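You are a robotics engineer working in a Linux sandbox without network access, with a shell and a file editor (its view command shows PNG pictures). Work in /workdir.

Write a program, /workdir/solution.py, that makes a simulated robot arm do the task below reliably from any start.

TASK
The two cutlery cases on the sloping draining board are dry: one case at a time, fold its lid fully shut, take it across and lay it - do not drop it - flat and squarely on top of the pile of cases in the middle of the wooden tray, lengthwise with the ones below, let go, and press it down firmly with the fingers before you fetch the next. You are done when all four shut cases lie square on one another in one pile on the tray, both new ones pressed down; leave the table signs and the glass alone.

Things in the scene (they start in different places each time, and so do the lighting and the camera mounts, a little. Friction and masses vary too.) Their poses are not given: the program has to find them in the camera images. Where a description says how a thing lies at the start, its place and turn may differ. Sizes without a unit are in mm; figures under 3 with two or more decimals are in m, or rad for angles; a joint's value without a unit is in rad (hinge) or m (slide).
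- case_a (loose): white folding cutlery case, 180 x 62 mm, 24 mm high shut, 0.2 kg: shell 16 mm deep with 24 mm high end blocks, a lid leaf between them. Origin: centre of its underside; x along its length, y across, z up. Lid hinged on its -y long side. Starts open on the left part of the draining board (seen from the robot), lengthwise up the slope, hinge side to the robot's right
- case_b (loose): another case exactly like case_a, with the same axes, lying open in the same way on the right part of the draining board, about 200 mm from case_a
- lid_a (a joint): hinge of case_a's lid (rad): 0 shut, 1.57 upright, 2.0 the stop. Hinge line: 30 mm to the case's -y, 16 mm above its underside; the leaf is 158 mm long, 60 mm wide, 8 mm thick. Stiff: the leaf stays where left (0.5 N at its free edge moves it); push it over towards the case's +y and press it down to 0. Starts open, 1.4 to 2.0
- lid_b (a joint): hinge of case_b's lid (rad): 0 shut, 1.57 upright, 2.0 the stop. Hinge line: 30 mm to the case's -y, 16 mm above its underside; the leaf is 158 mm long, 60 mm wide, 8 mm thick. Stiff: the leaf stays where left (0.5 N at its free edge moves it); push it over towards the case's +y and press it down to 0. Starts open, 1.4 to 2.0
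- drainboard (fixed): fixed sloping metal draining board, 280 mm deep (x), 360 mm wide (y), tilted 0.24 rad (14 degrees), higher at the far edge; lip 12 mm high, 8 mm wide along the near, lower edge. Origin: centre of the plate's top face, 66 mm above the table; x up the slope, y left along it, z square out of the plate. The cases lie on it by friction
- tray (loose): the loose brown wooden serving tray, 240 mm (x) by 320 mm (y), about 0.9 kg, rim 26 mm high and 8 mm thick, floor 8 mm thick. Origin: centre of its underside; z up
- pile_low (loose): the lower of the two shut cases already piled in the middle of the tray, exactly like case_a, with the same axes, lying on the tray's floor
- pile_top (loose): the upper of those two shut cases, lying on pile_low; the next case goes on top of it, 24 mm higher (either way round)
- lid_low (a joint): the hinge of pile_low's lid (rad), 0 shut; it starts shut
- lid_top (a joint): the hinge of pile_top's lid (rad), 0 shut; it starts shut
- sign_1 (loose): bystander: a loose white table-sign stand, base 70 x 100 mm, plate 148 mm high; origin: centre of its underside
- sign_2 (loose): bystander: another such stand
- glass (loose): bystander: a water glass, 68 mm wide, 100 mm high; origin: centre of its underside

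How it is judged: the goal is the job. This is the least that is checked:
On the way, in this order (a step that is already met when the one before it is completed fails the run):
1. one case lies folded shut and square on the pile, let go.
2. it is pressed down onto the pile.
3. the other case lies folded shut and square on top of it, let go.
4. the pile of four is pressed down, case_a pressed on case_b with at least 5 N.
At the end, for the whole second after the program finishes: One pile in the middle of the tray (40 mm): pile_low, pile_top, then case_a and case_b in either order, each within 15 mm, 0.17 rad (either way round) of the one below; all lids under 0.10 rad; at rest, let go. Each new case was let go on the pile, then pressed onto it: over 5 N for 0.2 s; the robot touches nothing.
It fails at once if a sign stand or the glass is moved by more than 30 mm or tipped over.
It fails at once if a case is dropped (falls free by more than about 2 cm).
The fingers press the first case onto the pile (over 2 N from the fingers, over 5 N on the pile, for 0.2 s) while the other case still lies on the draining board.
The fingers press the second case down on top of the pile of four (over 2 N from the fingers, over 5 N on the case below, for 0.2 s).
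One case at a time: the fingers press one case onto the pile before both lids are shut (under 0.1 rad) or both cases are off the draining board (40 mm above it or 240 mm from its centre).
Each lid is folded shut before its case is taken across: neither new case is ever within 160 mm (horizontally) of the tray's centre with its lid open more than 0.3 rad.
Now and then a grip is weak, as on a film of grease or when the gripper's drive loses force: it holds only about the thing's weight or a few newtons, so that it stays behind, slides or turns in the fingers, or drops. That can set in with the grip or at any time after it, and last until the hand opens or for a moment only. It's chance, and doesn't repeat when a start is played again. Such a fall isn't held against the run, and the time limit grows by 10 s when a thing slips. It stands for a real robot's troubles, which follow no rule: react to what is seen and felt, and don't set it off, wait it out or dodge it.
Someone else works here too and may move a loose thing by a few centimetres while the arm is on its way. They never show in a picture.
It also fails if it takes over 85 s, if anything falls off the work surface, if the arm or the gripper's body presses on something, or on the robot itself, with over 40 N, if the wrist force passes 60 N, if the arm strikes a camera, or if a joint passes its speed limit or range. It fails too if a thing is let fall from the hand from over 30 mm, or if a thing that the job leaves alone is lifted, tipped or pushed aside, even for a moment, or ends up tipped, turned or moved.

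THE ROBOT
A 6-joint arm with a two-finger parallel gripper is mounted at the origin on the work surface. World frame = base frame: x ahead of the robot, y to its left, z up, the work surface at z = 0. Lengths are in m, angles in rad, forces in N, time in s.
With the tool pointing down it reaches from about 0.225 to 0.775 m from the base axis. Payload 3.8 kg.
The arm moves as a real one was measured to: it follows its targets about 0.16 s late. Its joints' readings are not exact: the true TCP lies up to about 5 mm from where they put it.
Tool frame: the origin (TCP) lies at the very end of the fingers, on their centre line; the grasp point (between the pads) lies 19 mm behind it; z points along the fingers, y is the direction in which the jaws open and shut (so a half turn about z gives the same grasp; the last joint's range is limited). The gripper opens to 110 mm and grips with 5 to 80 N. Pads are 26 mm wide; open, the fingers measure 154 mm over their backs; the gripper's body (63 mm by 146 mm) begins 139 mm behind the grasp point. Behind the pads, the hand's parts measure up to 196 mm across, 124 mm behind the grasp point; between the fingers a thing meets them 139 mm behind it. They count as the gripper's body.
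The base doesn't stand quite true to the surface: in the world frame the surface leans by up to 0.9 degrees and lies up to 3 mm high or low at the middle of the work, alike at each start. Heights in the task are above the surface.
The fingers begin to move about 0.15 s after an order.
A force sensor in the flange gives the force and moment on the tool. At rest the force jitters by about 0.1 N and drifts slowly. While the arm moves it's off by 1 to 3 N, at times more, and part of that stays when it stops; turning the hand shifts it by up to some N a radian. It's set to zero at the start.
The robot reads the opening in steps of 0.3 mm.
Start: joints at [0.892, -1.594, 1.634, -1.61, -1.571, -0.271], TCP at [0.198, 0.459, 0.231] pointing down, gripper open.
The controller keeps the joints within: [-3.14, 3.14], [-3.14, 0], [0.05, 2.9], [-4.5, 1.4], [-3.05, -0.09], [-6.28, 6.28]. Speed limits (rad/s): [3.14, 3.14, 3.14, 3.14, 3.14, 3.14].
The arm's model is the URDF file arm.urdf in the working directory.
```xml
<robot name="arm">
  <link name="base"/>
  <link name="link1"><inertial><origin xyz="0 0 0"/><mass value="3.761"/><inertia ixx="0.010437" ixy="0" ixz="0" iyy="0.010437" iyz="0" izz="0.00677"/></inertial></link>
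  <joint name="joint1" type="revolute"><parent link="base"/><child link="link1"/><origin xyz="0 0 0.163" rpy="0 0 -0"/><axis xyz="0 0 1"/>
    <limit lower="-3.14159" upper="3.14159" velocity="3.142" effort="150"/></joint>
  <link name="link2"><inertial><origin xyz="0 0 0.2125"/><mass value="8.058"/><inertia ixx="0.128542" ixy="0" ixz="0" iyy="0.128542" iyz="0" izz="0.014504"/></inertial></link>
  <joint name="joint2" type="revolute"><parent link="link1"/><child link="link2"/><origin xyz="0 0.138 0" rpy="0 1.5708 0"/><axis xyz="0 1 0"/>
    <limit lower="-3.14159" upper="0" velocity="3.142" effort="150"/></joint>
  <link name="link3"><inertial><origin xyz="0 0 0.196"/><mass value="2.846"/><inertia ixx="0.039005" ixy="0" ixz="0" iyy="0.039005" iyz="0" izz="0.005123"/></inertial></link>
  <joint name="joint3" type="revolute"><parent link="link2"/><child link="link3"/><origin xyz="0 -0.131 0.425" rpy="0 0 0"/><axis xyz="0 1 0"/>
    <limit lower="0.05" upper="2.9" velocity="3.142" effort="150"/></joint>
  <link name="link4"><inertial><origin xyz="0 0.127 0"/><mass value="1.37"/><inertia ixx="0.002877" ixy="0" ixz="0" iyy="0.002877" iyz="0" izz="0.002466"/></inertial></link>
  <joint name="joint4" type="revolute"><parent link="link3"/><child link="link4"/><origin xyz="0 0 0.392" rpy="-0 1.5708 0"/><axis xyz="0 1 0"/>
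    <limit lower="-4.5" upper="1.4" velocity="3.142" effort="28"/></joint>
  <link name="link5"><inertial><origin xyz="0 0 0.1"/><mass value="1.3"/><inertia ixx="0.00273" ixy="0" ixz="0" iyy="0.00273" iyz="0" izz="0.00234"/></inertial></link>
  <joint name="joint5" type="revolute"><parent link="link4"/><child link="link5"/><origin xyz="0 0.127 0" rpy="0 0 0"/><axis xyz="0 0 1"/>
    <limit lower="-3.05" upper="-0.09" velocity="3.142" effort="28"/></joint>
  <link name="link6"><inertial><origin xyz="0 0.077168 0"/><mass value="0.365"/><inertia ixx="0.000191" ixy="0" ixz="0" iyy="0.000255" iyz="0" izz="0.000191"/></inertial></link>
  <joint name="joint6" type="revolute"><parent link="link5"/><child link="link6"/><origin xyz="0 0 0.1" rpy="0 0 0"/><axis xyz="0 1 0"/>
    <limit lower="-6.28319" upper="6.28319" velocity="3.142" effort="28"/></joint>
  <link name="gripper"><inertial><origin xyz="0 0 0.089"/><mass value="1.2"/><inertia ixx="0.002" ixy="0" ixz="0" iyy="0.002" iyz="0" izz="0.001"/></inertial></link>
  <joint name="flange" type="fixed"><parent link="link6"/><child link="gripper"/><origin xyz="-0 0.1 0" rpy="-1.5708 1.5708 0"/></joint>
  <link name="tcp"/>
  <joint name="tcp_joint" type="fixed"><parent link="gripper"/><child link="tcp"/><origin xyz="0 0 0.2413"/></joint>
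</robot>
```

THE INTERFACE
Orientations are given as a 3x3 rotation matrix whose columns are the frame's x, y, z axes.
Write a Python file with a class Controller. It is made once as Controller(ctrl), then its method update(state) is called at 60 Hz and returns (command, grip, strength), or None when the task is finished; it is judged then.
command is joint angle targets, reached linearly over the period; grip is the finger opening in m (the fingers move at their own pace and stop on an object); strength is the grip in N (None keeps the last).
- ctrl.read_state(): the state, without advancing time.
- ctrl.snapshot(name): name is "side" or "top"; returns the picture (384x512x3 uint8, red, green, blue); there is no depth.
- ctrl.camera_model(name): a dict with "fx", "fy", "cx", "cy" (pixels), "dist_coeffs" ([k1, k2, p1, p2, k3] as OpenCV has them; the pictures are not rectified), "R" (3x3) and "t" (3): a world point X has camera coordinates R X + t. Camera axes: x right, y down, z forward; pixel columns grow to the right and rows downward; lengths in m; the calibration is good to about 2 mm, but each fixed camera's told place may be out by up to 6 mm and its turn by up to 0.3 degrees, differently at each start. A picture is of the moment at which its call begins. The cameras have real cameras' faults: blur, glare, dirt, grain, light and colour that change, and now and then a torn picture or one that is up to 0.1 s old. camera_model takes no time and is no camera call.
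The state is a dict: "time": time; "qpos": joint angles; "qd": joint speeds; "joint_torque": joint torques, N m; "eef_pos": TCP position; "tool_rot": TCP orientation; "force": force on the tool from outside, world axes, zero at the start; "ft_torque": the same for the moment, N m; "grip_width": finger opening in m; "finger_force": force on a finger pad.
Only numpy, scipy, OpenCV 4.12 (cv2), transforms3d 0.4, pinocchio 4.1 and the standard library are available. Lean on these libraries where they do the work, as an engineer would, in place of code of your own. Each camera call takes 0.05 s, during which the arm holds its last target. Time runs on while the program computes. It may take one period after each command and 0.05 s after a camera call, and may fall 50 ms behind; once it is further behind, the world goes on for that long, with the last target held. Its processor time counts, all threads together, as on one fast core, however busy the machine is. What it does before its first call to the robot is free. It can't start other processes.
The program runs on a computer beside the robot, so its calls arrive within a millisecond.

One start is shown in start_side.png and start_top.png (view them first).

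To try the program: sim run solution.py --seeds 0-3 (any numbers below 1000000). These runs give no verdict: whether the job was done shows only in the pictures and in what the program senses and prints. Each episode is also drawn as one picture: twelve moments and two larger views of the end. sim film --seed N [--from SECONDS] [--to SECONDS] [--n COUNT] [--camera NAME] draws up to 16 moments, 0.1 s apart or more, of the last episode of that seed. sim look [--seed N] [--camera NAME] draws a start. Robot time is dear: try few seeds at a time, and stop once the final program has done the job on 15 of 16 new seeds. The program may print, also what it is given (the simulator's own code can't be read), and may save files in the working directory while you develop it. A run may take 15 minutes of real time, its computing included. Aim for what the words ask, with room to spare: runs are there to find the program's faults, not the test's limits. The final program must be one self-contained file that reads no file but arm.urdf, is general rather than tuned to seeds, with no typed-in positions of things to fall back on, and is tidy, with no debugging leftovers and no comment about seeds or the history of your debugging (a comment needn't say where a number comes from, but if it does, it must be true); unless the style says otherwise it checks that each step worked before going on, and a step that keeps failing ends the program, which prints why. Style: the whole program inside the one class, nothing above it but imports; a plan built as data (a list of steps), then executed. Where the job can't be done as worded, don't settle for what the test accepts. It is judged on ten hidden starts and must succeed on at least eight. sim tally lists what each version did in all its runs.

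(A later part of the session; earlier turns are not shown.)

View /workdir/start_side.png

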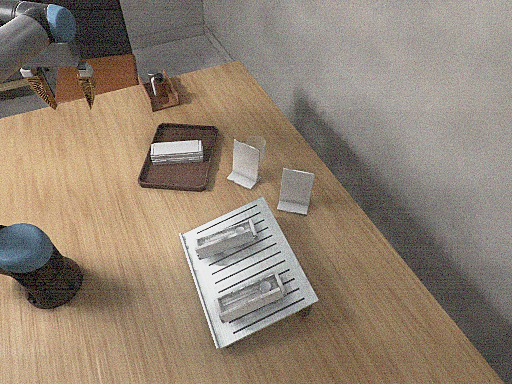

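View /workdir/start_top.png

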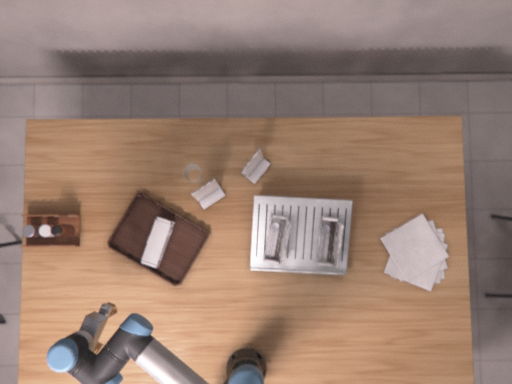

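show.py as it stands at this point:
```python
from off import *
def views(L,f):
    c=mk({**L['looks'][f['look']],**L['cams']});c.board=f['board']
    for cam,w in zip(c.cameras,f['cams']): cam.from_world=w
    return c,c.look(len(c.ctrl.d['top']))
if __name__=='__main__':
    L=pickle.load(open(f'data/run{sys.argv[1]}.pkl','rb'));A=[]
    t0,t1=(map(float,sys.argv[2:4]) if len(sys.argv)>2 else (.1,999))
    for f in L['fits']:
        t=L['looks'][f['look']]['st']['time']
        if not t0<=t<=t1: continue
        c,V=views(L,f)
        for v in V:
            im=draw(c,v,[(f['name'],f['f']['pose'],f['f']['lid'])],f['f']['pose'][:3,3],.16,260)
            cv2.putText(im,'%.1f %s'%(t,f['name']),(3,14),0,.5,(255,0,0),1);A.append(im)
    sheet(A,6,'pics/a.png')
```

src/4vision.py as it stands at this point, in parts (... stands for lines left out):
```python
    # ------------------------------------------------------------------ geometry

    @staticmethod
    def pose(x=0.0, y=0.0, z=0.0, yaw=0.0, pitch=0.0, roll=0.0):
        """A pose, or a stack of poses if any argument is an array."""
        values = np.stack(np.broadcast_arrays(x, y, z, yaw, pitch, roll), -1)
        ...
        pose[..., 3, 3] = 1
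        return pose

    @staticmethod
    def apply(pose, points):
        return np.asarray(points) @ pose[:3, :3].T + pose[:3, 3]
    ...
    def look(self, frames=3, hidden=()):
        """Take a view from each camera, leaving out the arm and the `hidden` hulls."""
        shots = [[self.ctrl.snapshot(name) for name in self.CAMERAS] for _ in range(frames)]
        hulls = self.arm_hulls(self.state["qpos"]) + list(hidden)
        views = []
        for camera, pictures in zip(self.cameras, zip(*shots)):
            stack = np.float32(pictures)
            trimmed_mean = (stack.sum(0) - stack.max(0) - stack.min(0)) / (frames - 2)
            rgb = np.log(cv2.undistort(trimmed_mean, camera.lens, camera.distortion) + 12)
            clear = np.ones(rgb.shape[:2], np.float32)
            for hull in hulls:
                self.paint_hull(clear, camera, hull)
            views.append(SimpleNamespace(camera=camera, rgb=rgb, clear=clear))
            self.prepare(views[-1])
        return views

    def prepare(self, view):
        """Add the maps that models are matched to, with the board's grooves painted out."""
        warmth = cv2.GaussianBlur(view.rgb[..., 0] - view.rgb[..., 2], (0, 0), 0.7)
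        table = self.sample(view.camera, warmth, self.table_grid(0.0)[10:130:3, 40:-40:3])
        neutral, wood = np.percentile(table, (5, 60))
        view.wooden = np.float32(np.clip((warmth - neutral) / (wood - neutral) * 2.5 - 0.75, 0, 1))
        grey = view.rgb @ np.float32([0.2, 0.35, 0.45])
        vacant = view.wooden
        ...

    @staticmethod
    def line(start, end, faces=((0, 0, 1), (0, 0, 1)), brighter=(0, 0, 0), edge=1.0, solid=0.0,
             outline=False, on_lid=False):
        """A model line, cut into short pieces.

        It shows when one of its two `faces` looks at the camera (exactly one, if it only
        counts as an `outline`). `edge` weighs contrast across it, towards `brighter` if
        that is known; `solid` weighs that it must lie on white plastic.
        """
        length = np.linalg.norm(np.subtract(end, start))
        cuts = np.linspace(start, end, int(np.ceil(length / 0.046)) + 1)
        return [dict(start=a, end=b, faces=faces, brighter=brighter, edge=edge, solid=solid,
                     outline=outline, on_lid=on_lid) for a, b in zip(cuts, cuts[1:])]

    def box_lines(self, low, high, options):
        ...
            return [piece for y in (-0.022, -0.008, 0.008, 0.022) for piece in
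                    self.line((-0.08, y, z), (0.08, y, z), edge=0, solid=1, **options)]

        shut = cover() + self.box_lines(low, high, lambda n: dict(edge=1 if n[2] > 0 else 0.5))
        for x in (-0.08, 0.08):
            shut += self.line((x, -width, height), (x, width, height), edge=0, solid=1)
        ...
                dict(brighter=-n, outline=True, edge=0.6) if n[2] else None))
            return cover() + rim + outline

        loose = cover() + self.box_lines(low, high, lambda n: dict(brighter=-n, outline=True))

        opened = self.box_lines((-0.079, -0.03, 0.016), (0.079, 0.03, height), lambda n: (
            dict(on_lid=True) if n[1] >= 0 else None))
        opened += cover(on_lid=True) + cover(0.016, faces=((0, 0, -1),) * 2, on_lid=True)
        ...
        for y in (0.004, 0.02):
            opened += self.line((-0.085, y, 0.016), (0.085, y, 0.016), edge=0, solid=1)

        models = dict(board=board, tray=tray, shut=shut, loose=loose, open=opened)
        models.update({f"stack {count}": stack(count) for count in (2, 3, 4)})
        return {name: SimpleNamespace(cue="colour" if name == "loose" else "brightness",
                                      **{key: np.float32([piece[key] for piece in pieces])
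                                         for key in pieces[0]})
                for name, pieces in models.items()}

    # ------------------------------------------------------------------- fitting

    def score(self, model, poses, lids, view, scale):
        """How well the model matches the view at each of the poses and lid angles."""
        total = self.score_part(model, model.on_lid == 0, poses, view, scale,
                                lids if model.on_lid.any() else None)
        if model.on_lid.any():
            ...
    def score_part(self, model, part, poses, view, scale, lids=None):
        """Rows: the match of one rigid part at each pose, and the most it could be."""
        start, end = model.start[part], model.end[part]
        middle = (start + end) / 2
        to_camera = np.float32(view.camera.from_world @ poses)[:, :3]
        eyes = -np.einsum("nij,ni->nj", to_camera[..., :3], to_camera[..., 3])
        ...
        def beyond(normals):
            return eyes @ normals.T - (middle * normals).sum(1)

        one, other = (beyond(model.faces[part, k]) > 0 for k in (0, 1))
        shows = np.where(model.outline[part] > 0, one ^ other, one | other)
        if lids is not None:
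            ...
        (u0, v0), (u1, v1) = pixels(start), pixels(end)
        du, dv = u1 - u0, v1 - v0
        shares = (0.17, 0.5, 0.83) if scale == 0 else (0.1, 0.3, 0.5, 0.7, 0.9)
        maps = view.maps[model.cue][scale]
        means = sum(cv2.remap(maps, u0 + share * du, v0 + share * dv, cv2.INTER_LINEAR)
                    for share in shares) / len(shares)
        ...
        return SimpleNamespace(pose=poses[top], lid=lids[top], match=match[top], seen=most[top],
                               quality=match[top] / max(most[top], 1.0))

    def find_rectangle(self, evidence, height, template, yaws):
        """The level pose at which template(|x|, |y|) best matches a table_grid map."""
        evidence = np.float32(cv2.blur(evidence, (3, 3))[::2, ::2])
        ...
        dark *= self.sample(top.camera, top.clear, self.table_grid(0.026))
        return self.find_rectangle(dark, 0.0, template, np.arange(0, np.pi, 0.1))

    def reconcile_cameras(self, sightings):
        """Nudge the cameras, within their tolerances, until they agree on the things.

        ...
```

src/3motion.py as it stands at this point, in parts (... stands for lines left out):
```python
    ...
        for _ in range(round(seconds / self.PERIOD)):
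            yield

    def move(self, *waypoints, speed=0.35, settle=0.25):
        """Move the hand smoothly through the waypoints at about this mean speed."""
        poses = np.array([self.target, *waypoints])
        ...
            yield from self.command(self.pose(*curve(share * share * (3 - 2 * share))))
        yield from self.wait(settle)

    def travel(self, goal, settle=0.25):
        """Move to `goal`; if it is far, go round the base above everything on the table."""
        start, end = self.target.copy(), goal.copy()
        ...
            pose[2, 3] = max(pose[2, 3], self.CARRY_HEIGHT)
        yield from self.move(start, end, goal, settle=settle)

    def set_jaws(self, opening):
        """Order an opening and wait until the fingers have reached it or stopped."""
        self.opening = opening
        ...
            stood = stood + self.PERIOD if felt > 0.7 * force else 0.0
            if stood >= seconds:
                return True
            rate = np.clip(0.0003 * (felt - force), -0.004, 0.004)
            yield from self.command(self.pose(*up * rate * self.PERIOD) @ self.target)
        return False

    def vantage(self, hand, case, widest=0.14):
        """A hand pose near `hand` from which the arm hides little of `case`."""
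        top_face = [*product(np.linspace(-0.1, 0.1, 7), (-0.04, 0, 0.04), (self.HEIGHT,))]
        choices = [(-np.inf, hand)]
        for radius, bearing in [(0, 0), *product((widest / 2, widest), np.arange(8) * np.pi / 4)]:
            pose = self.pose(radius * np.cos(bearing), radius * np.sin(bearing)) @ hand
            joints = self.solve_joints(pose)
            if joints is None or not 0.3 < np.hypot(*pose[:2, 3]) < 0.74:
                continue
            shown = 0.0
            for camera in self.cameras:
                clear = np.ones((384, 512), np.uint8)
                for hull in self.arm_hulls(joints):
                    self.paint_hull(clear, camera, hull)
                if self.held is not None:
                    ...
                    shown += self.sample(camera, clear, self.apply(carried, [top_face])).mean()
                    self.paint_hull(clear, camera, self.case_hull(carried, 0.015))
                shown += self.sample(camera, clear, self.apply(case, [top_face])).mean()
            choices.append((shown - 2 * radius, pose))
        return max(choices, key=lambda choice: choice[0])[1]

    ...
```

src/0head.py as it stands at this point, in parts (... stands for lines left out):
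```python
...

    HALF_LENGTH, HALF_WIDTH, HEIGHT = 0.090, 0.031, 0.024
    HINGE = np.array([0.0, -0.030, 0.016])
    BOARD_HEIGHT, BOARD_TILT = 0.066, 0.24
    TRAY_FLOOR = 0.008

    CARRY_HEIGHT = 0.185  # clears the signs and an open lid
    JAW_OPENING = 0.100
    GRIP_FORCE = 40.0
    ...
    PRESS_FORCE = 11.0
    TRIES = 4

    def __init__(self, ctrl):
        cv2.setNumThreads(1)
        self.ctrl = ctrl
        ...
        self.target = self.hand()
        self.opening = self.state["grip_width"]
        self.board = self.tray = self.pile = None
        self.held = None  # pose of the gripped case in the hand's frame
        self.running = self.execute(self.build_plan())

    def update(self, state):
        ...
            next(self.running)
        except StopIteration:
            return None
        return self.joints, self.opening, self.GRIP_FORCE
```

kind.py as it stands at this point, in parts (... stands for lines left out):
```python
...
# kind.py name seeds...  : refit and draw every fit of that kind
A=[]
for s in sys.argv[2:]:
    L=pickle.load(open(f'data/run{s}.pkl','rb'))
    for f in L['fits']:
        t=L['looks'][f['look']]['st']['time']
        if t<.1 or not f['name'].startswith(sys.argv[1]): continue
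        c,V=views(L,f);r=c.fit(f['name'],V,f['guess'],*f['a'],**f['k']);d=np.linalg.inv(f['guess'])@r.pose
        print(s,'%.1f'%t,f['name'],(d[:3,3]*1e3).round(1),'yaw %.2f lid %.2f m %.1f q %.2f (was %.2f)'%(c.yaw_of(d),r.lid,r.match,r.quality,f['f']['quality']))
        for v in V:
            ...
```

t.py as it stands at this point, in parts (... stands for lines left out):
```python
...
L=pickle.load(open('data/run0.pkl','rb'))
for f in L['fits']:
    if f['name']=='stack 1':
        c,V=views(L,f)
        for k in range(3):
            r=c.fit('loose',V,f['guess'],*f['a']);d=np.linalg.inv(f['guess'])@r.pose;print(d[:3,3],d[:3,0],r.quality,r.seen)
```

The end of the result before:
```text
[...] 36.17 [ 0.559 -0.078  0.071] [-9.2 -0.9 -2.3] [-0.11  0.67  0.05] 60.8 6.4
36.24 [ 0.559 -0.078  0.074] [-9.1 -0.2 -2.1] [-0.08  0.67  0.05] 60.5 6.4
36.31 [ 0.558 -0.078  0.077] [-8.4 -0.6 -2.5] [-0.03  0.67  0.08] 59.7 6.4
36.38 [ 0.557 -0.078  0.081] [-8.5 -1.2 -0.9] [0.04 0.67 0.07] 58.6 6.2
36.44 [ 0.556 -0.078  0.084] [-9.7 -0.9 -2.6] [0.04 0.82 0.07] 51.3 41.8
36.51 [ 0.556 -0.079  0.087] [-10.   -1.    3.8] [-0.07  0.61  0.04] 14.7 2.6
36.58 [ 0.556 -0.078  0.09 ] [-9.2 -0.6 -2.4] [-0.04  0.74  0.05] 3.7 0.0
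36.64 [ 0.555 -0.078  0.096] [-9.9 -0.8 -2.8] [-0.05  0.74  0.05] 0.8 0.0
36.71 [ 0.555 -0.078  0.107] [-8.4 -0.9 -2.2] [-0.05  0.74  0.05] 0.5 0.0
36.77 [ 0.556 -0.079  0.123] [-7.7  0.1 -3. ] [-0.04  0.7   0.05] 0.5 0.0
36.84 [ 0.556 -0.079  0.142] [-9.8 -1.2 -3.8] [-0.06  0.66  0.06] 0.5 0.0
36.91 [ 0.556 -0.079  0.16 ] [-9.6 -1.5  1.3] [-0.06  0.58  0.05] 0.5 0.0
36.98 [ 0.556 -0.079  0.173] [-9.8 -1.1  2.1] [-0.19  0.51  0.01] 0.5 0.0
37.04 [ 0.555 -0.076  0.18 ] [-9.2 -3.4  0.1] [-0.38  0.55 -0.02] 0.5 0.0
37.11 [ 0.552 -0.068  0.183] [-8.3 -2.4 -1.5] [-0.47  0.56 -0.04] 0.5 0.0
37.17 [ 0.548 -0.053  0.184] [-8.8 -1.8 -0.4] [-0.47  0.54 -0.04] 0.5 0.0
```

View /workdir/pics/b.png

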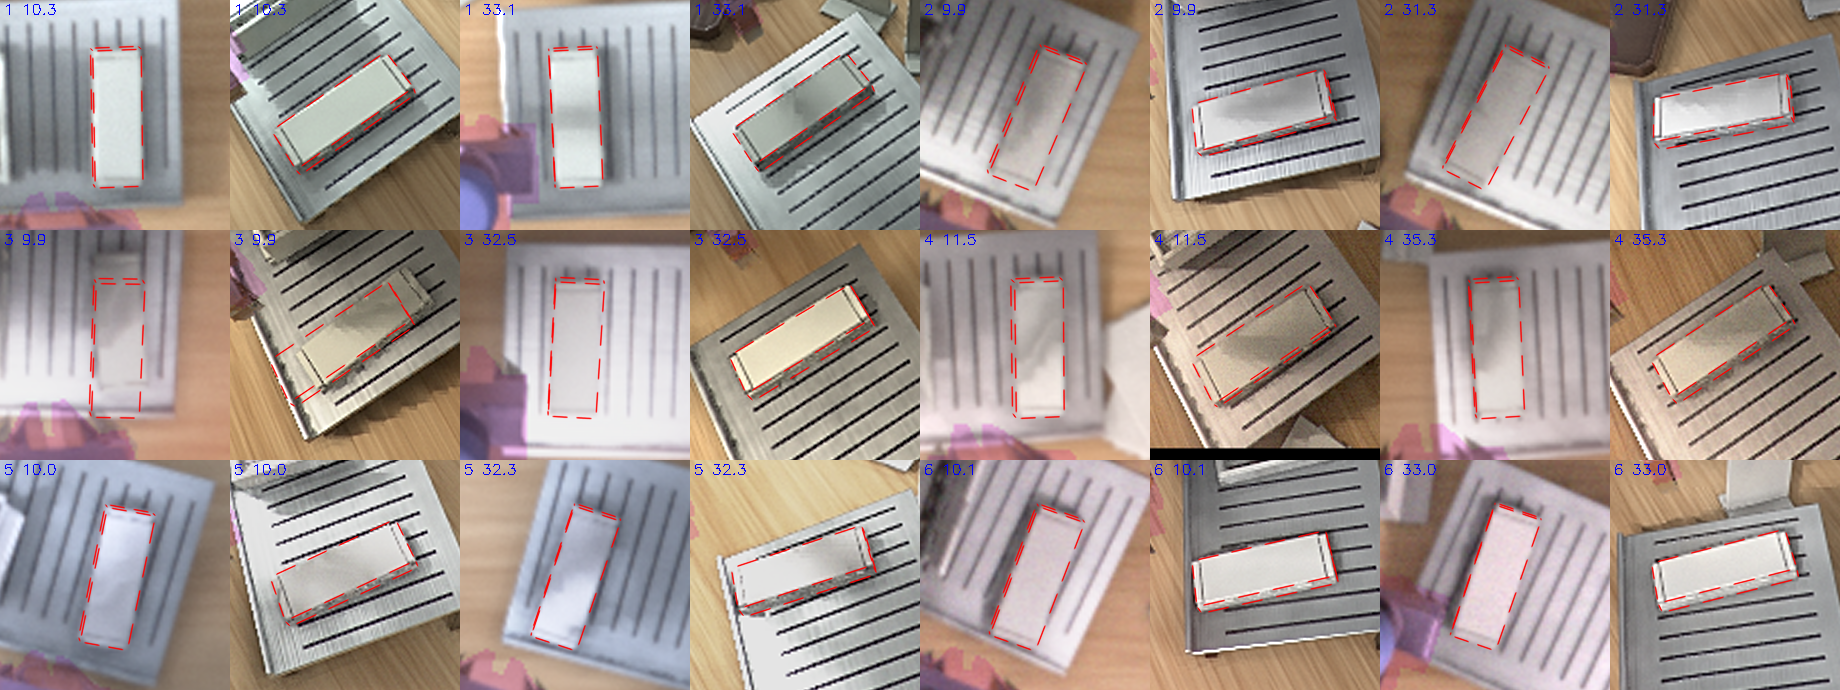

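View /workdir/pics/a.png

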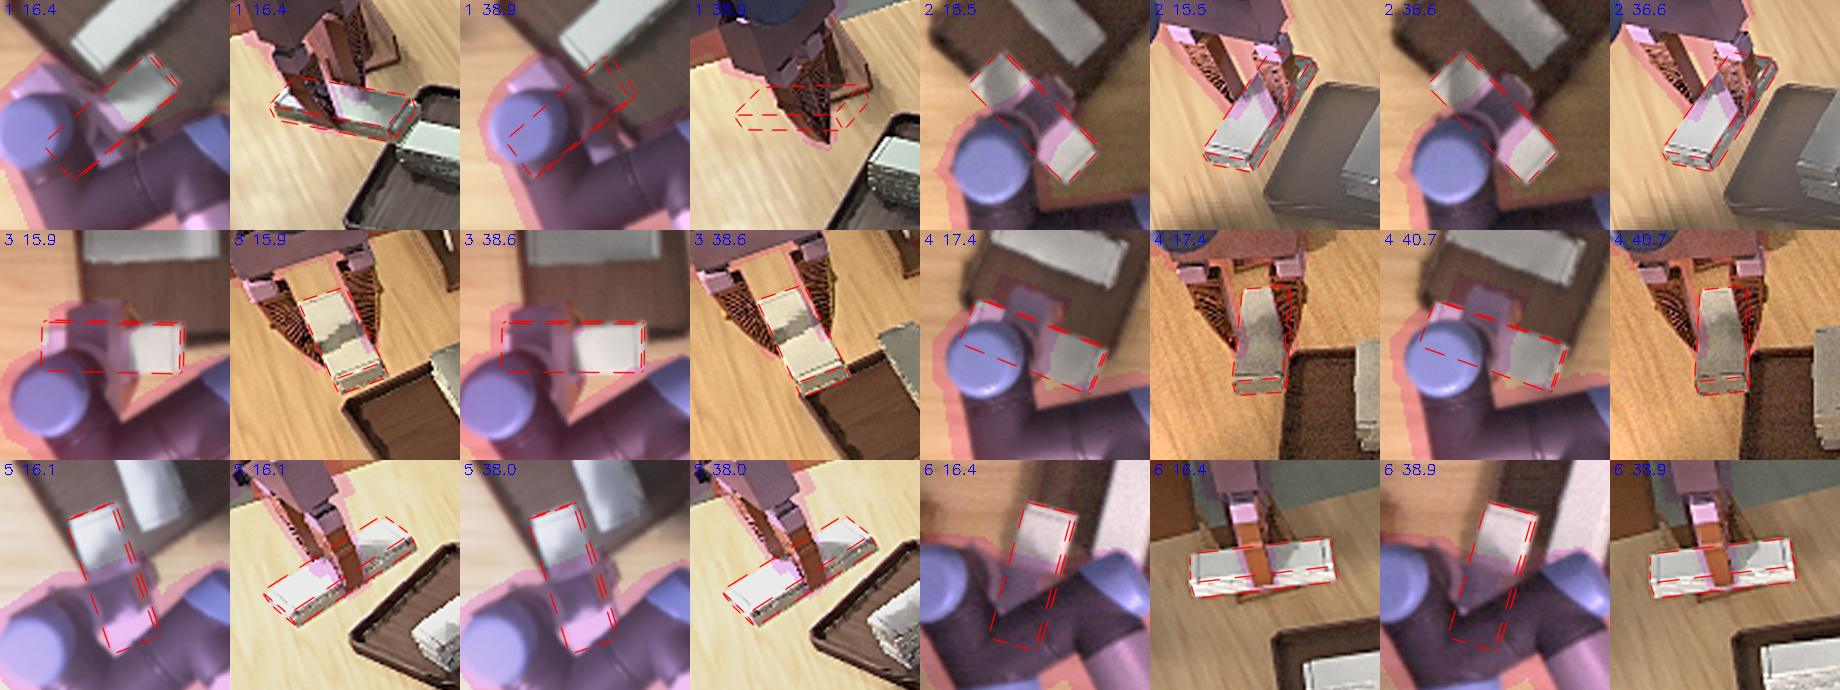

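```bash
cd /workdir; python3 - <<'E'
s=open('src/4vision.py').read()
def rep(a,b):
    global s
    assert a in s,a
    s=s.replace(a,b)
def between(a,b,new):
    global s
    i=s.index(a);j=s.index(b,i);s=s[:i]+new+s[j:]
between('        view.wooden =','    @staticmethod\n    def edge_maps','''        view.wooden = np.float32(np.clip((warmth - neutral) / (wood - neutral) * 3 - 1.3, 0, 1))
        grey = view.rgb @ np.float32([0.2, 0.35, 0.45])
        vacant, usable = view.wooden.copy(), view.clear.copy()
        if self.board is not None:
            grooves = self.bare_grooves(view, grey)
            rest = 1 - cv2.dilate(grooves, np.ones((3, 3)))
            filled = (cv2.GaussianBlur(grey * rest, (0, 0), 1.5)
                      / (cv2.GaussianBlur(rest, (0, 0), 1.5) + 1e-6))
            grey = np.where(rest > 0, grey, filled)
            plate = self.apply(self.board, [*product((-0.14, 0.14), (-0.18, 0.18), (0,))])
            self.paint_hull(vacant, view.camera, plate)
            vacant = np.maximum(vacant, 1 - rest)
            for border in (product((-0.145, -0.127), (-0.18, 0.18), (0, 0.012)),
                           product((0.134, 0.146), (-0.18, 0.18), (0,)),
                           product((-0.14, 0.14), (0.174, 0.186), (0,)),
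                           product((-0.14, 0.14), (-0.186, -0.174), (0,))):
                self.paint_hull(usable, view.camera, self.apply(self.board, [*border]))
        view.maps = [self.edge_maps(np.exp(cue), vacant, usable) for cue in (grey, -warmth)]

''')
rep('''"""Add the maps that models are matched to, with the board's grooves painted out."""''','''"""Add edge maps of brightness and of colour, without the board's own lines."""''')
rep('outline=False, on_lid=False):','outline=False, on_lid=False, colour=False):')
rep('''that is known; `solid` weighs that it must lie on white plastic.''','''that is known (with `colour`: towards bluer); `solid` weighs that neither wood nor
        a groove may show on it.''')
rep('''outline=outline, on_lid=on_lid) for a, b in zip(cuts, cuts[1:])]''','''outline=outline, on_lid=on_lid, colour=colour)
                for a, b in zip(cuts, cuts[1:])]''')
between('        shut = cover() +','        def stack','''        plain = cover() + self.box_lines(low, high, lambda n: dict(edge=1 if n[2] > 0 else 0.5))
        for seam, side in product((-0.0795, 0.0795), (-1, 1)):
            flank = seam + 0.003 * side
            plain += self.line((flank, -width, height), (flank, width, height),
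                               brighter=(side, 0, 0), edge=0.7, solid=0.5)
        shut = plain + self.box_lines(low, high, lambda n: (
            dict(brighter=n, outline=True, colour=True)))
        loose = plain + self.box_lines(low, high, lambda n: (
            dict(brighter=-n, outline=True, colour=True, edge=1.5)))

''')
between('        loose = cover()','        opened = self.box_lines','')
between('        return {name: SimpleNamespace(cue','    # ------------------------------------------------------------------- fitting','''        return {name: self.pack(pieces) for name, pieces in models.items()}

    @staticmethod
    def pack(pieces):
        """Pieces as arrays, in parts that share a rigid body and a kind of edge map."""
        groups = {}
        for piece in pieces:
            groups.setdefault((piece["on_lid"], piece["colour"]), []).append(piece)
        return [SimpleNamespace(**{key: np.float32([piece[key] for piece in group])
                                   for key in group[0]}) for group in groups.values()]

''')
between('        total = self.score_part(model','        middle = (start + end) / 2','''        hinged = any(part.on_lid[0] for part in model)
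        total = 0.0
        for part in model:
            if part.on_lid[0]:
                leaves = poses @ self.pose(*self.HINGE, roll=lids) @ self.pose(*-self.HINGE)
                total += self.score_part(part, leaves, view, scale)
            else:
                total += self.score_part(part, poses, view, scale, lids if hinged else None)
        return total

    def score_part(self, part, poses, view, scale, lids=None):
        """Rows: the match of one rigid part at each pose, and the most it could be."""
        start, end = part.start, part.end
''')
rep('model.faces[part, k]','part.faces[:, k]')
for k in('outline','brighter','edge','solid'): rep(f'model.{k}[part]',f'part.{k}')
rep('view.maps[model.cue]','view.maps[int(part.colour[0])]')
open('src/4vision.py','w').write(s)

s=open('src/3motion.py').read()
between('    def travel','    def set_jaws','''    def travel(self, goal, *onward, settle=0.25):
        """Rise above everything on the table, cross to `goal`, and go on from there."""
        start, end = self.target.copy(), goal.copy()
        for pose in (start, end):
            pose[2, 3] = max(pose[2, 3], self.CARRY_HEIGHT)
        yield from self.move(start, end, goal, *onward, settle=settle)

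''')
rep('speed=0.35, settle','speed=0.38, settle')
between('    def touch','    def push','''    def touch(self, up, depth, force=3.0, speed=0.016):
        """Creep up to `depth` against `up`, until `force` resists and stays after stopping.

        Returns the force reading from before contact, or None if nothing was met.
        """
        free = yield from self.mean_force()
        floor = self.target[:3, 3] @ up - depth
        while self.target[:3, 3] @ up > floor:
            yield from self.command(self.pose(*-up * speed * self.PERIOD) @ self.target)
            if (self.state["force"] - free) @ up > force:
                lag = (self.hand() - self.target)[:3, 3] @ up
                yield from self.command(self.pose(*up * (lag - 0.0002)) @ self.target)
                yield from self.wait(0.15)
                if ((yield from self.mean_force()) - free) @ up > 0.6 * force:
                    return free
        return None

''')
rep('0.0003 * (felt','0.0004 * (felt')
rep('''"""A hand pose near `hand` from which the arm hides little of `case`."""
''','''"""A hand pose high over and near `hand` from which the arm hides little of `case`."""
        hand = self.pose(z=self.CARRY_HEIGHT - hand[2, 3]) @ hand
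''')
rep('''            shown = 0.0
''','''            shown, hulls = 0.0, self.arm_hulls(joints)
''');rep('for hull in self.arm_hulls(joints):','for hull in hulls:')
open('src/3motion.py','w').write(s)

s=open('src/0head.py').read()
between('    CARRY_HEIGHT','    def __init__(self, ctrl)','''    CARRY_HEIGHT = 0.19  # clears the signs and an open lid
    JAWS_WIDE, JAWS_GRIPPING = 0.096, 0.042
    GRIP_FORCE, FULL_GRIP_FORCE = 40.0, 80.0
    TIP_CLEARANCE = 0.004  # fingertips above the underside of a gripped case
    PRESS_FORCE = 12.0
    # The fingertips' (y, z) in the case's frame: an arc about the hinge, near the free edge.
    LID_SWEEP = ((-0.095, 0.058), (-0.062, 0.059), (-0.042, 0.063), (-0.025, 0.062),
                 (-0.008, 0.054), (0.004, 0.043), (0.010, 0.033))
    NEARBY = dict(x=0.06, y=0.06, yaw=0.4)  # how far a thing may have been moved
    TRIES = 4

''')
rep('''        self.held = None  #''','''        self.strength = self.GRIP_FORCE
        self.first_views = None
        self.held = None  #''')
rep('''        self.running =''','''        self.cases = [self.new_case("case_b", side=-1, level=3),
                      self.new_case("case_a", side=1, level=4)]
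        self.running =''')
rep('self.opening, self.GRIP_FORCE','self.opening, self.strength')
open('src/0head.py','w').write(s)
E
cat > src/1plan.py <<'E'
    # ---------------------------------------------------------------------- plan

    @staticmethod
    def new_case(name, side, level):
        return SimpleNamespace(
            name=name,
            side=side,  # +1: left part of the board, -1: right part
            level=level,  # its place in the pile, counted from the bottom
            pose=None,
            rests_on="board",  # "board", "pile", "other", or None if it has to be searched for
            is_open=True,
            felt_offset=0.0,  # its top as felt, above its top as seen
            relaid=False)

    def build_plan(self):
        per_case = [("find", self.find_case), ("shut", self.shut_lid), ("sight", self.sight_case),
                    ("grip", self.grip_case), ("lift", self.lift_case), ("carry", self.carry_case),
                    ("lay", self.lay_case), ("inspect", self.inspect_pile),
                    ("press", self.press_case), ("confirm", self.inspect_pile)]
        return [("survey", self.survey, None)] + [
            (name, action, case) for case in self.cases for name, action in per_case]

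    def execute(self, plan):
        """Run the steps in turn; after a failure back off and resume where it says."""
        failures = [0] * len(plan)
        index, back_off = 0, False
        while index < len(plan):
            name, action, case = plan[index]
            try:
                for _ in self.attempt(action, case, back_off):
                    yield
                    self.watch_grip(case)
                index, back_off = index + 1, False
            except self.StepFailed as failure:
                label = f"{name} {case.name}" if case else name
                print(f"{self.state['time']:.1f} s, {label}: {failure}")
                failures[index] += 1
                if failures[index] == self.TRIES:
                    print(f"Giving up: '{label}' failed {self.TRIES} times.")
                    return
                index = next(k for k, step in enumerate(plan)
                             if step[0] == (failure.resume or name) and step[2] is case)
                back_off = case is not None
        print("Done: both cases lie shut and square on the pile and were pressed down.")

    def attempt(self, action, case, back_off):
        if back_off and self.target[2, 3] < self.CARRY_HEIGHT - 0.01:
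            yield from self.move(self.target @ self.pose(z=0.04), speed=0.15, settle=0)
        yield from action(case) if case else action()

    def grip_is_weak(self):
        return self.state["finger_force"] < 0.5 * self.GRIP_FORCE

    def watch_grip(self, case):
        """Squeeze harder when the grip weakens; fail the step when the case is gone."""
        if self.held is None:
            return
        if self.state["grip_width"] < self.JAWS_GRIPPING + 0.008:
            case.pose, case.rests_on, self.held = self.hand() @ self.held, None, None
            raise self.StepFailed("the case slipped out of the fingers", "find")
        if self.grip_is_weak():
            self.strength = self.FULL_GRIP_FORCE

    # --------------------------------------------------------------------- steps

    def survey(self):
        """Find the board and the tray, align the cameras on them, then find the cases."""
        yield
        self.board = None
        self.cameras = [self.load_camera(name) for name in self.CAMERAS]
        views = self.first_views = self.look(frames=5)
        guesses = {"board": self.find_board(views[0]), "tray": self.find_tray(views[0])}
        sightings = [[self.locate(name, [view], guess, dict(x=0.025, y=0.025, yaw=0.1), tries=600)
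                      for view in views] for name, guess in guesses.items()]
        self.reconcile_cameras(sightings)
        self.board, self.tray = (
            self.locate(name, views, poses[0], dict(x=0.01, y=0.01, yaw=0.02), tries=200)
            for name, poses in zip(guesses, sightings))
        for view in views:
            self.prepare(view)
        middle = self.tray @ self.pose(z=self.TRAY_FLOOR + self.HEIGHT)
        self.pile = self.locate("pile of 2", views, middle, self.NEARBY)
        for case in self.cases:
            case.pose = self.fit_open(views, self.board @ self.pose(y=0.1 * case.side)).pose

    def find_case(self, case):
        """Go to the case and see where it lies now."""
        if case.rests_on is None:
            yield from self.search(case)
        elif case.is_open:
            self.opening = 0.0
            yield from self.travel(self.vantage(self.handy(case.pose), case.pose))
            case.pose = self.trusted(self.fit_open(self.look(), case.pose), "open case")
        else:
            yield from self.sight_case(case)

    def shut_lid(self, case):
        """Fold the lid over with the shut fingers; it is shut if they stop at its height."""
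        hand = self.handy(case.pose)

        def at(y, z):
            return self.pose(*case.pose[:3, :3] @ (0, y, z)) @ hand

        self.opening, self.strength = 0.0, self.GRIP_FORCE
        if case.is_open:
            yield from self.travel(at(self.LID_SWEEP[0][0], 0.1))
            self.require_unmoved("open case", case.pose, "find", lid=self.LID_OPEN)
            yield from self.move(*(at(y, z) for y, z in self.LID_SWEEP), speed=0.1)
        else:
            yield from self.travel(at(0, 0.07), at(0, self.HEIGHT + 0.015))
        up = case.pose[:3, 2]
        top = case.pose[:3, 3] @ up + self.HEIGHT
        slack = 0.008 if case.rests_on == "board" else 0.014
        free = yield from self.touch(up, self.target[:3, 3] @ up - top + slack + 0.003)
        if free is not None and case.rests_on == "board":
            yield from self.push(up, free, 6.0, 0.1)
        case.felt_offset = self.hand()[:3, 3] @ up - top
        if free is None or case.felt_offset > slack:
            case.rests_on = None
            raise self.StepFailed("the fingers did not come down on a shut lid", "find")
        case.is_open = False
        yield from self.move(self.target @ self.pose(z=0.01), settle=0)

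    def sight_case(self, case):
        """Stand aside and see where the shut case lies."""
        yield from self.travel(self.vantage(self.handy(case.pose), case.pose))
        model = {"board": "shut case", "pile": f"pile of {case.level}", "other": "loose case"}
        case.pose = self.locate(model[case.rests_on], self.look(), case.pose, self.NEARBY)

    def grip_case(self, case):
        """Lower the open fingers round the middle of the case and close them."""
        above = self.handy(case.pose) @ self.pose(z=case.felt_offset + self.HEIGHT + 0.005)
        self.opening, self.strength = self.JAWS_WIDE, self.GRIP_FORCE
        yield from self.travel(above @ self.pose(z=0.05), above, settle=0.2)
        depth = self.HEIGHT + 0.005 - self.TIP_CLEARANCE
        yield from self.touch(above[:3, 2], depth, force=5.0, speed=0.028)
        if (above - self.target)[:3, 3] @ above[:3, 2] < 0.014:
            raise self.StepFailed("the fingers were stopped above the case", "sight")
        yield from self.set_jaws(self.JAWS_GRIPPING)
        if abs(self.state["grip_width"] - 2 * self.HALF_WIDTH) > 0.007:
            yield from self.let_go()
            raise self.StepFailed("the fingers did not close on the case's width", "sight")
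        self.held = self.pose(z=-self.TIP_CLEARANCE)

    def lift_case(self, case):
        """Lift the case a little; put it back if the grip turns out weak."""
        rest = self.target
        if not self.grip_is_weak():
            yield from self.move(rest @ self.pose(z=0.015), speed=0.1, settle=0)
        if self.grip_is_weak():
            yield from self.move(rest, speed=0.1)
            yield from self.let_go()
            raise self.StepFailed(f"the grip on {case.name} is weak", "sight")

    def carry_case(self, case):
        """Bring the case beside the pile and measure both in the same pictures."""
        yield from self.travel(self.vantage(self.handy(self.pile), self.pile), settle=0.3)
        hand = self.hand()
        views = self.look()
        reach = dict(x=0.035, y=0.015, z=0.016, yaw=0.03, pitch=0.5)
        seen = self.locate("loose case", views, hand @ self.held, reach, tries=4000)
        held = np.linalg.inv(hand) @ seen
        (x, y, z), pitch = held[:3, 3], -np.arcsin(held[2, 0])
        # Small readings of sag and tilt are within the cameras' error.
        self.held = self.pose(x, y, z if z < -0.011 else -self.TIP_CLEARANCE,
                              pitch=pitch if abs(pitch) > 0.09 else 0.0)
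        self.hide(views, [self.case_hull(seen, 0.008)])
        self.follow_tray(views)
        self.pile = self.locate(f"pile of {case.level - 1}", views, self.pile, self.NEARBY)

    def lay_case(self, case):
        """Lower the case until the pile carries it, and let go."""
        place = self.nearer_way_round(self.pile @ self.pose(z=self.HEIGHT), self.target)
        yield from self.travel(place @ self.pose(z=0.014) @ np.linalg.inv(self.held))
        self.require_unmoved("tray", self.tray, "carry",
                             hidden=[self.case_hull(self.hand() @ self.held, 0.01, case.level)])
        free = yield from self.touch(place[:3, 2], 0.026)
        if free is None and not self.grip_is_weak():
            raise self.StepFailed("the case did not meet the pile", "carry")
        case.pose, case.rests_on = place, "pile"
        case.felt_offset = max((self.hand() @ self.held - place)[2, 3], 0.0)
        yield from self.let_go()

    def inspect_pile(self, case):
        """Stand aside and check that the case lies square on the one below."""
        yield from self.travel(self.vantage(self.handy(case.pose), case.pose))
        views = self.look()
        self.follow_tray(views)
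        place = self.pile @ self.pose(z=self.HEIGHT)
        found = self.fit(f"pile of {case.level}", views, place, self.NEARBY)
        if found.quality < 0.25:
            case.rests_on = None
            raise self.StepFailed("the case is not seen on the pile", "find")
        case.pose = found.pose
        error = np.linalg.inv(place) @ case.pose
        shift, turn = np.hypot(*error[:2, 3]), abs(self.yaw_of(error))
        limit = 0.011 if case.relaid or case.pressed else 0.008
        if shift > limit or turn > 10 * limit:
            case.relaid, case.pressed = True, False
            raise self.StepFailed(f"it lies {shift * 1000:.0f} mm and {turn:.2f} rad out of square",
                                  "grip")
        if case.pressed:
            self.pile = case.pose

    def press_case(self, case):
        """Press the middle of the lid with the shut fingers."""
        top = self.handy(case.pose) @ self.pose(z=self.HEIGHT)
        self.opening, self.strength = 0.0, self.GRIP_FORCE
        yield from self.travel(top @ self.pose(z=0.012))
        free = yield from self.touch(top[:3, 2], 0.025)
        if free is None or not (yield from self.push(top[:3, 2], free, self.PRESS_FORCE, 0.6)):
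            raise self.StepFailed("the pressing force did not build up", "inspect")
        case.pressed = True

    # ------------------------------------------------------- checks and recovery

    def let_go(self):
        self.held = None
        yield from self.set_jaws(self.JAWS_WIDE)

    def follow_tray(self, views):
        """If someone has moved the tray, move the known pile with it."""
        tray = self.locate("tray", views, self.tray, self.NEARBY, tries=1200)
        motion = np.linalg.inv(self.tray) @ tray
        if np.hypot(*motion[:2, 3]) > 0.005 or abs(self.yaw_of(motion)) > 0.03:
            self.tray, self.pile = tray, tray @ np.linalg.inv(self.tray) @ self.pile

    def require_unmoved(self, name, pose, resume, hidden=(), **options):
        """A last look past the hand: fail if the thing fits clearly better somewhere else."""
        views = self.look(hidden=hidden)
        here = self.fit(name, views, pose, dict(x=0.005, y=0.005, yaw=0.04), tries=200, **options)
        anywhere = self.fit(name, views, pose, self.NEARBY, **options)
        if anywhere.match > 1.2 * here.match + 2:
            raise self.StepFailed(f"the {name} has been moved", resume)

    def search(self, case):
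        """Find a case that is no longer where it was: on the pile, on wood, or on the board."""
        last = self.pose(*case.pose[:2, 3], 0.03, self.yaw_of(case.pose))
        yield from self.travel(self.vantage(self.handy(last), last, spread=0.07))
        views = self.look(frames=5)

        higher, lower = (self.fit(f"pile of {case.level - k}", views,
                                  self.pile @ self.pose(z=(1 - k) * self.HEIGHT), self.NEARBY)
                         for k in (0, 1))
        if higher.quality > max(lower.quality, 0.25):
            case.pose, case.rests_on = higher.pose, "pile"
            raise self.StepFailed("the case lies on the pile", "inspect")

        self.hide(views, [self.case_hull(self.pile, 0.004, case.level - 1)] + [
            self.apply(other.pose, [*product((-0.09, 0.09), (-0.04, 0.03), (0, 0.05))])
            for other in self.cases if other.level > case.level])
        guess, share = self.find_new_white(views[0], last)
        if share > 0.35:
            reach = dict(x=0.04, y=0.03, z=0.035, yaw=0.25, pitch=0.5, roll=0.5)
            rough = self.fit("loose case", views, guess, reach, tries=12000).pose
            reach = dict(x=0.012, y=0.01, z=0.012, yaw=0.08, pitch=0.15, roll=0.25)
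            case.pose = self.locate("loose case", views, rough, reach)
            case.rests_on, case.is_open = "other", False
            return

        local = np.linalg.inv(self.board) @ self.nearer_way_round(last, self.board)
        guess = self.board @ self.pose(*local[:2, 3].clip(-0.12, 0.12), yaw=self.yaw_of(local))
        shut = self.fit("shut case", views, guess, dict(x=0.09, y=0.12, yaw=0.7), tries=12000)
        opened = self.fit_open(views, guess)
        case.is_open = opened.quality > shut.quality + 0.08
        case.pose = self.trusted(opened if case.is_open else shut, "case")
        case.rests_on = "board"

E
python3 - <<'E'
def rep(a,b):
    global s
    assert a in s,a
    s=s.replace(a,b)
s=open('src/4vision.py').read()
rep('''        models = dict(board=board, tray=tray, shut=shut, loose=loose, open=opened)
''','''        models = {"board": board, "tray": tray, "shut case": shut, "loose case": loose,
                  "open case": opened}
''')
rep('f"stack {count}"','f"pile of {count}"')
rep('''        hulls = self.arm_hulls(self.state["qpos"]) + list(hidden)
''','')
i=s.index('            clear = np.ones(rgb');j=s.index('    def prepare')
s=s[:i]+'''            views.append(SimpleNamespace(camera=camera, rgb=rgb, clear=np.ones_like(rgb[..., 0])))
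        self.hide(views, self.arm_hulls(self.state["qpos"]) + list(hidden))
        return views

    def hide(self, views, hulls):
        """Leave whatever these hulls cover out of the views."""
        for view in views:
            for hull in hulls:
                self.paint_hull(view.clear, view.camera, hull)
            self.prepare(view)

'''+s[j:]
rep('''    def find_rectangle''','''    def fit_open(self, views, guess):
        return self.fit("open case", views, guess, self.NEARBY, lid=self.LID_OPEN, tries=5000)

    def trusted(self, found, name):
        """The pose of a fit; the step fails if it matches the pictures too poorly."""
        if found.quality < 0.06:
            raise self.StepFailed(f"the {name} is not to be seen")
        return found.pose

    def locate(self, name, views, guess, reach, **options):
        return self.trusted(self.fit(name, views, guess, reach, **options), name)

    def find_rectangle''')
rep('''    def reconcile_cameras''','''    def find_new_white(self, top, near):
        """The case-sized patch near a pose that was most wood and is no more, and by how much."""
        def template(x, y):
            return (x < self.HALF_LENGTH) & (y < self.HALF_WIDTH)

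        first = self.first_views[0]
        change = (np.maximum(first.wooden, 1 - first.clear) - top.wooden) * top.clear
        grid = self.table_grid(near[2, 3] + self.HEIGHT)
        close = np.linalg.norm(grid[..., :2] - near[:2, 3], axis=-1) < 0.25
        pose = self.find_rectangle(self.sample(top.camera, change, grid) * close, near[2, 3],
                                   template, np.arange(0, np.pi, 0.1))
        face = [*product(np.linspace(-0.08, 0.08, 17), (-0.02, 0, 0.02), (self.HEIGHT,))]
        return pose, self.sample(top.camera, change, self.apply(pose, [face])).mean()

    def reconcile_cameras''')
open('src/4vision.py','w').write(s)
s=open('src/3motion.py').read()
rep('case, widest=0.14):','case, spread=0.0):')
rep('''"""A hand pose high over and near `hand` from which the arm hides little of `case`."""''','''"""A hand pose high over and near `hand` from which the arm hides little of `case`.

        `spread` widens the area to be kept in view.
        """''')
rep('''        top_face = [*product(np.linspace(-0.1, 0.1, 7), (-0.04, 0, 0.04), (self.HEIGHT,))]
''','''        x, y, widest = 0.1 + spread, 0.04 + spread, 0.14 + 2 * spread
        top_face = [*product(np.linspace(-x, x, 7), (-y, 0, y), (self.HEIGHT,))]
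''')
rep('shown - 2 * radius','shown - 0.28 * radius / widest')
open('src/3motion.py','w').write(s)
s=open('src/0head.py').read()
rep('    BOARD_HEIGHT,','    LID_OPEN = (1.3, 2.05)\n    BOARD_HEIGHT,')
open('src/0head.py','w').write(s)
s=open('src/1plan.py').read()
rep('relaid=False)','relaid=False,\n            pressed=False)')
open('src/1plan.py','w').write(s)
s=open('kind.py').read()
rep("        t=L['looks']","        f['name']={'shut':'shut case','open':'open case','loose':'loose case','stack 1':'loose case'}.get(f['name'],f['name'].replace('stack','pile of'))\n        if f['name']=='loose case': H=f\n        t=L['looks']")
rep("c,V=views(L,f);","c,V=views(L,f)\n        if f['name'][:4]=='pile' and H['look']==f['look']: c.hide(V,[c.case_hull(H['f']['pose'],.008)])\n        ")
open('kind.py','w').write(s)
E
for k in shut loose open; do python3 kind.py $k 0 1 2 3 4 5 6; done; python3 kind.py pile 1 2 3 4 5 6
cat > t.py <<'E'
from show import *
for s in range(7):
  L=pickle.load(open(f'data/run{s}.pkl','rb'));done=set()
  for f in L['fits']:
    if f['name']=='open' and f['look'] and f['look'] not in done:
        done.add(f['look']);c,V=views(L,f)
        print(s,'open' if len(done)%2 else 'shut','q open %.2f shut %.2f'%(c.fit_open(V,f['guess']).quality,c.fit('shut case',V,f['guess'],c.NEARBY).quality), 'empty %.2f'%c.fit('shut case',V,c.board@c.pose(y=-.1),c.NEARBY).quality if len(done)>2 else '')
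E
python3 t.py
```

View /workdir/pics/a.png

```text
0 10.0 shut case [-1.4 -0.7 -0. ] yaw 0.03 lid 0.00 m 9.3 q 0.14 (was 0.35)
0 17.0 loose case [3.4 7.8 1.8] yaw 0.02 lid 0.00 m 16.8 q 0.38 (was 0.24)
0 4.3 open case [-0.1  0.1  0. ] yaw -0.00 lid 1.86 m 28.7 q 0.47 (was 0.37)
1 16.4 pile of 2 [-0.  -0.5  0. ] yaw 0.00 lid 0.00 m 15.5 q 0.62 (was 0.59)
0 open q open 0.47 shut 0.06 
0 shut q open 0.07 shut 0.14 
0 open q open 0.46 shut 0.07 empty -0.25
0 shut q open 0.12 shut 0.14 empty -0.25
1 open q open 0.32 shut 0.08 
1 shut q open 0.13 shut 0.23 
1 open q open 0.47 shut 0.13 empty -0.32
1 shut q open 0.11 shut 0.21 empty -0.38
2 open q open 0.45 shut 0.12 
2 shut q open 0.06 shut 0.19 
2 open q open 0.36 shut 0.08 empty -0.31
2 shut q open 0.10 shut 0.18 empty -0.32
3 open q open 0.40 shut 0.07 
3 shut q open 0.03 shut 0.12 
3 open q open 0.36 shut 0.09 empty -0.29
3 shut q open 0.11 shut 0.16 empty -0.29
4 open q open 0.46 shut 0.11 
4 shut q open 0.09 shut 0.09 
4 open q open 0.31 shut 0.04 empty -0.21
4 shut q open 0.02 shut 0.07 empty -0.20
5 open q open 0.40 shut 0.07 
5 shut q open 0.07 shut 0.17 
5 open q open 0.39 shut 0.04 empty -0.31
5 shut q open 0.03 shut 0.17 empty -0.33
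6 open q open 0.46 shut 0.18 
6 shut q open 0.04 shut 0.17 
6 open q open 0.44 shut 0.09 empty -0.36
6 shut q open 0.12 shut 0.19 empty -0.37
Traceback (most recent call last):
  File "/workdir/kind.py", line 16, in <module>
    im=draw(c,v,[(f['name'],r.pose,r.lid)],r.pose[:3,3],.15,230)
  File "/workdir/off.py", line 20, in draw
    for a,b,e,l,f in zip(m.start,m.end,m.edge,m.on_lid,m.faces):
                         ^^^^^^^
AttributeError: 'list' object has no attribute 'start'. Did you mean: 'sort'?
Traceback (most recent call last):
  File "/workdir/kind.py", line 16, in <module>
    im=draw(c,v,[(f['name'],r.pose,r.lid)],r.pose[:3,3],.15,230)
  File "/workdir/off.py", line 20, in draw
    for a,b,e,l,f in zip(m.start,m.end,m.edge,m.on_lid,m.faces):
                         ^^^^^^^
AttributeError: 'list' object has no attribute 'start'. Did you mean: 'sort'?
Traceback (most recent call last):
  File "/workdir/kind.py", line 16, in <module>
    im=draw(c,v,[(f['name'],r.pose,r.lid)],r.pose[:3,3],.15,230)
  File "/workdir/off.py", line 20, in draw
    for a,b,e,l,f in zip(m.start,m.end,m.edge,m.on_lid,m.faces):
                         ^^^^^^^
AttributeError: 'list' object has no attribute 'start'. Did you mean: 'sort'?
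Traceback (most recent call last):
  File "/workdir/kind.py", line 16, in <module>
    im=draw(c,v,[(f['name'],r.pose,r.lid)],r.pose[:3,3],.15,230)
  File "/workdir/off.py", line 20, in draw
    for a,b,e,l,f in zip(m.start,m.end,m.edge,m.on_lid,m.faces):
                         ^^^^^^^
AttributeError: 'list' object has no attribute 'start'. Did you mean: 'sort'?
```

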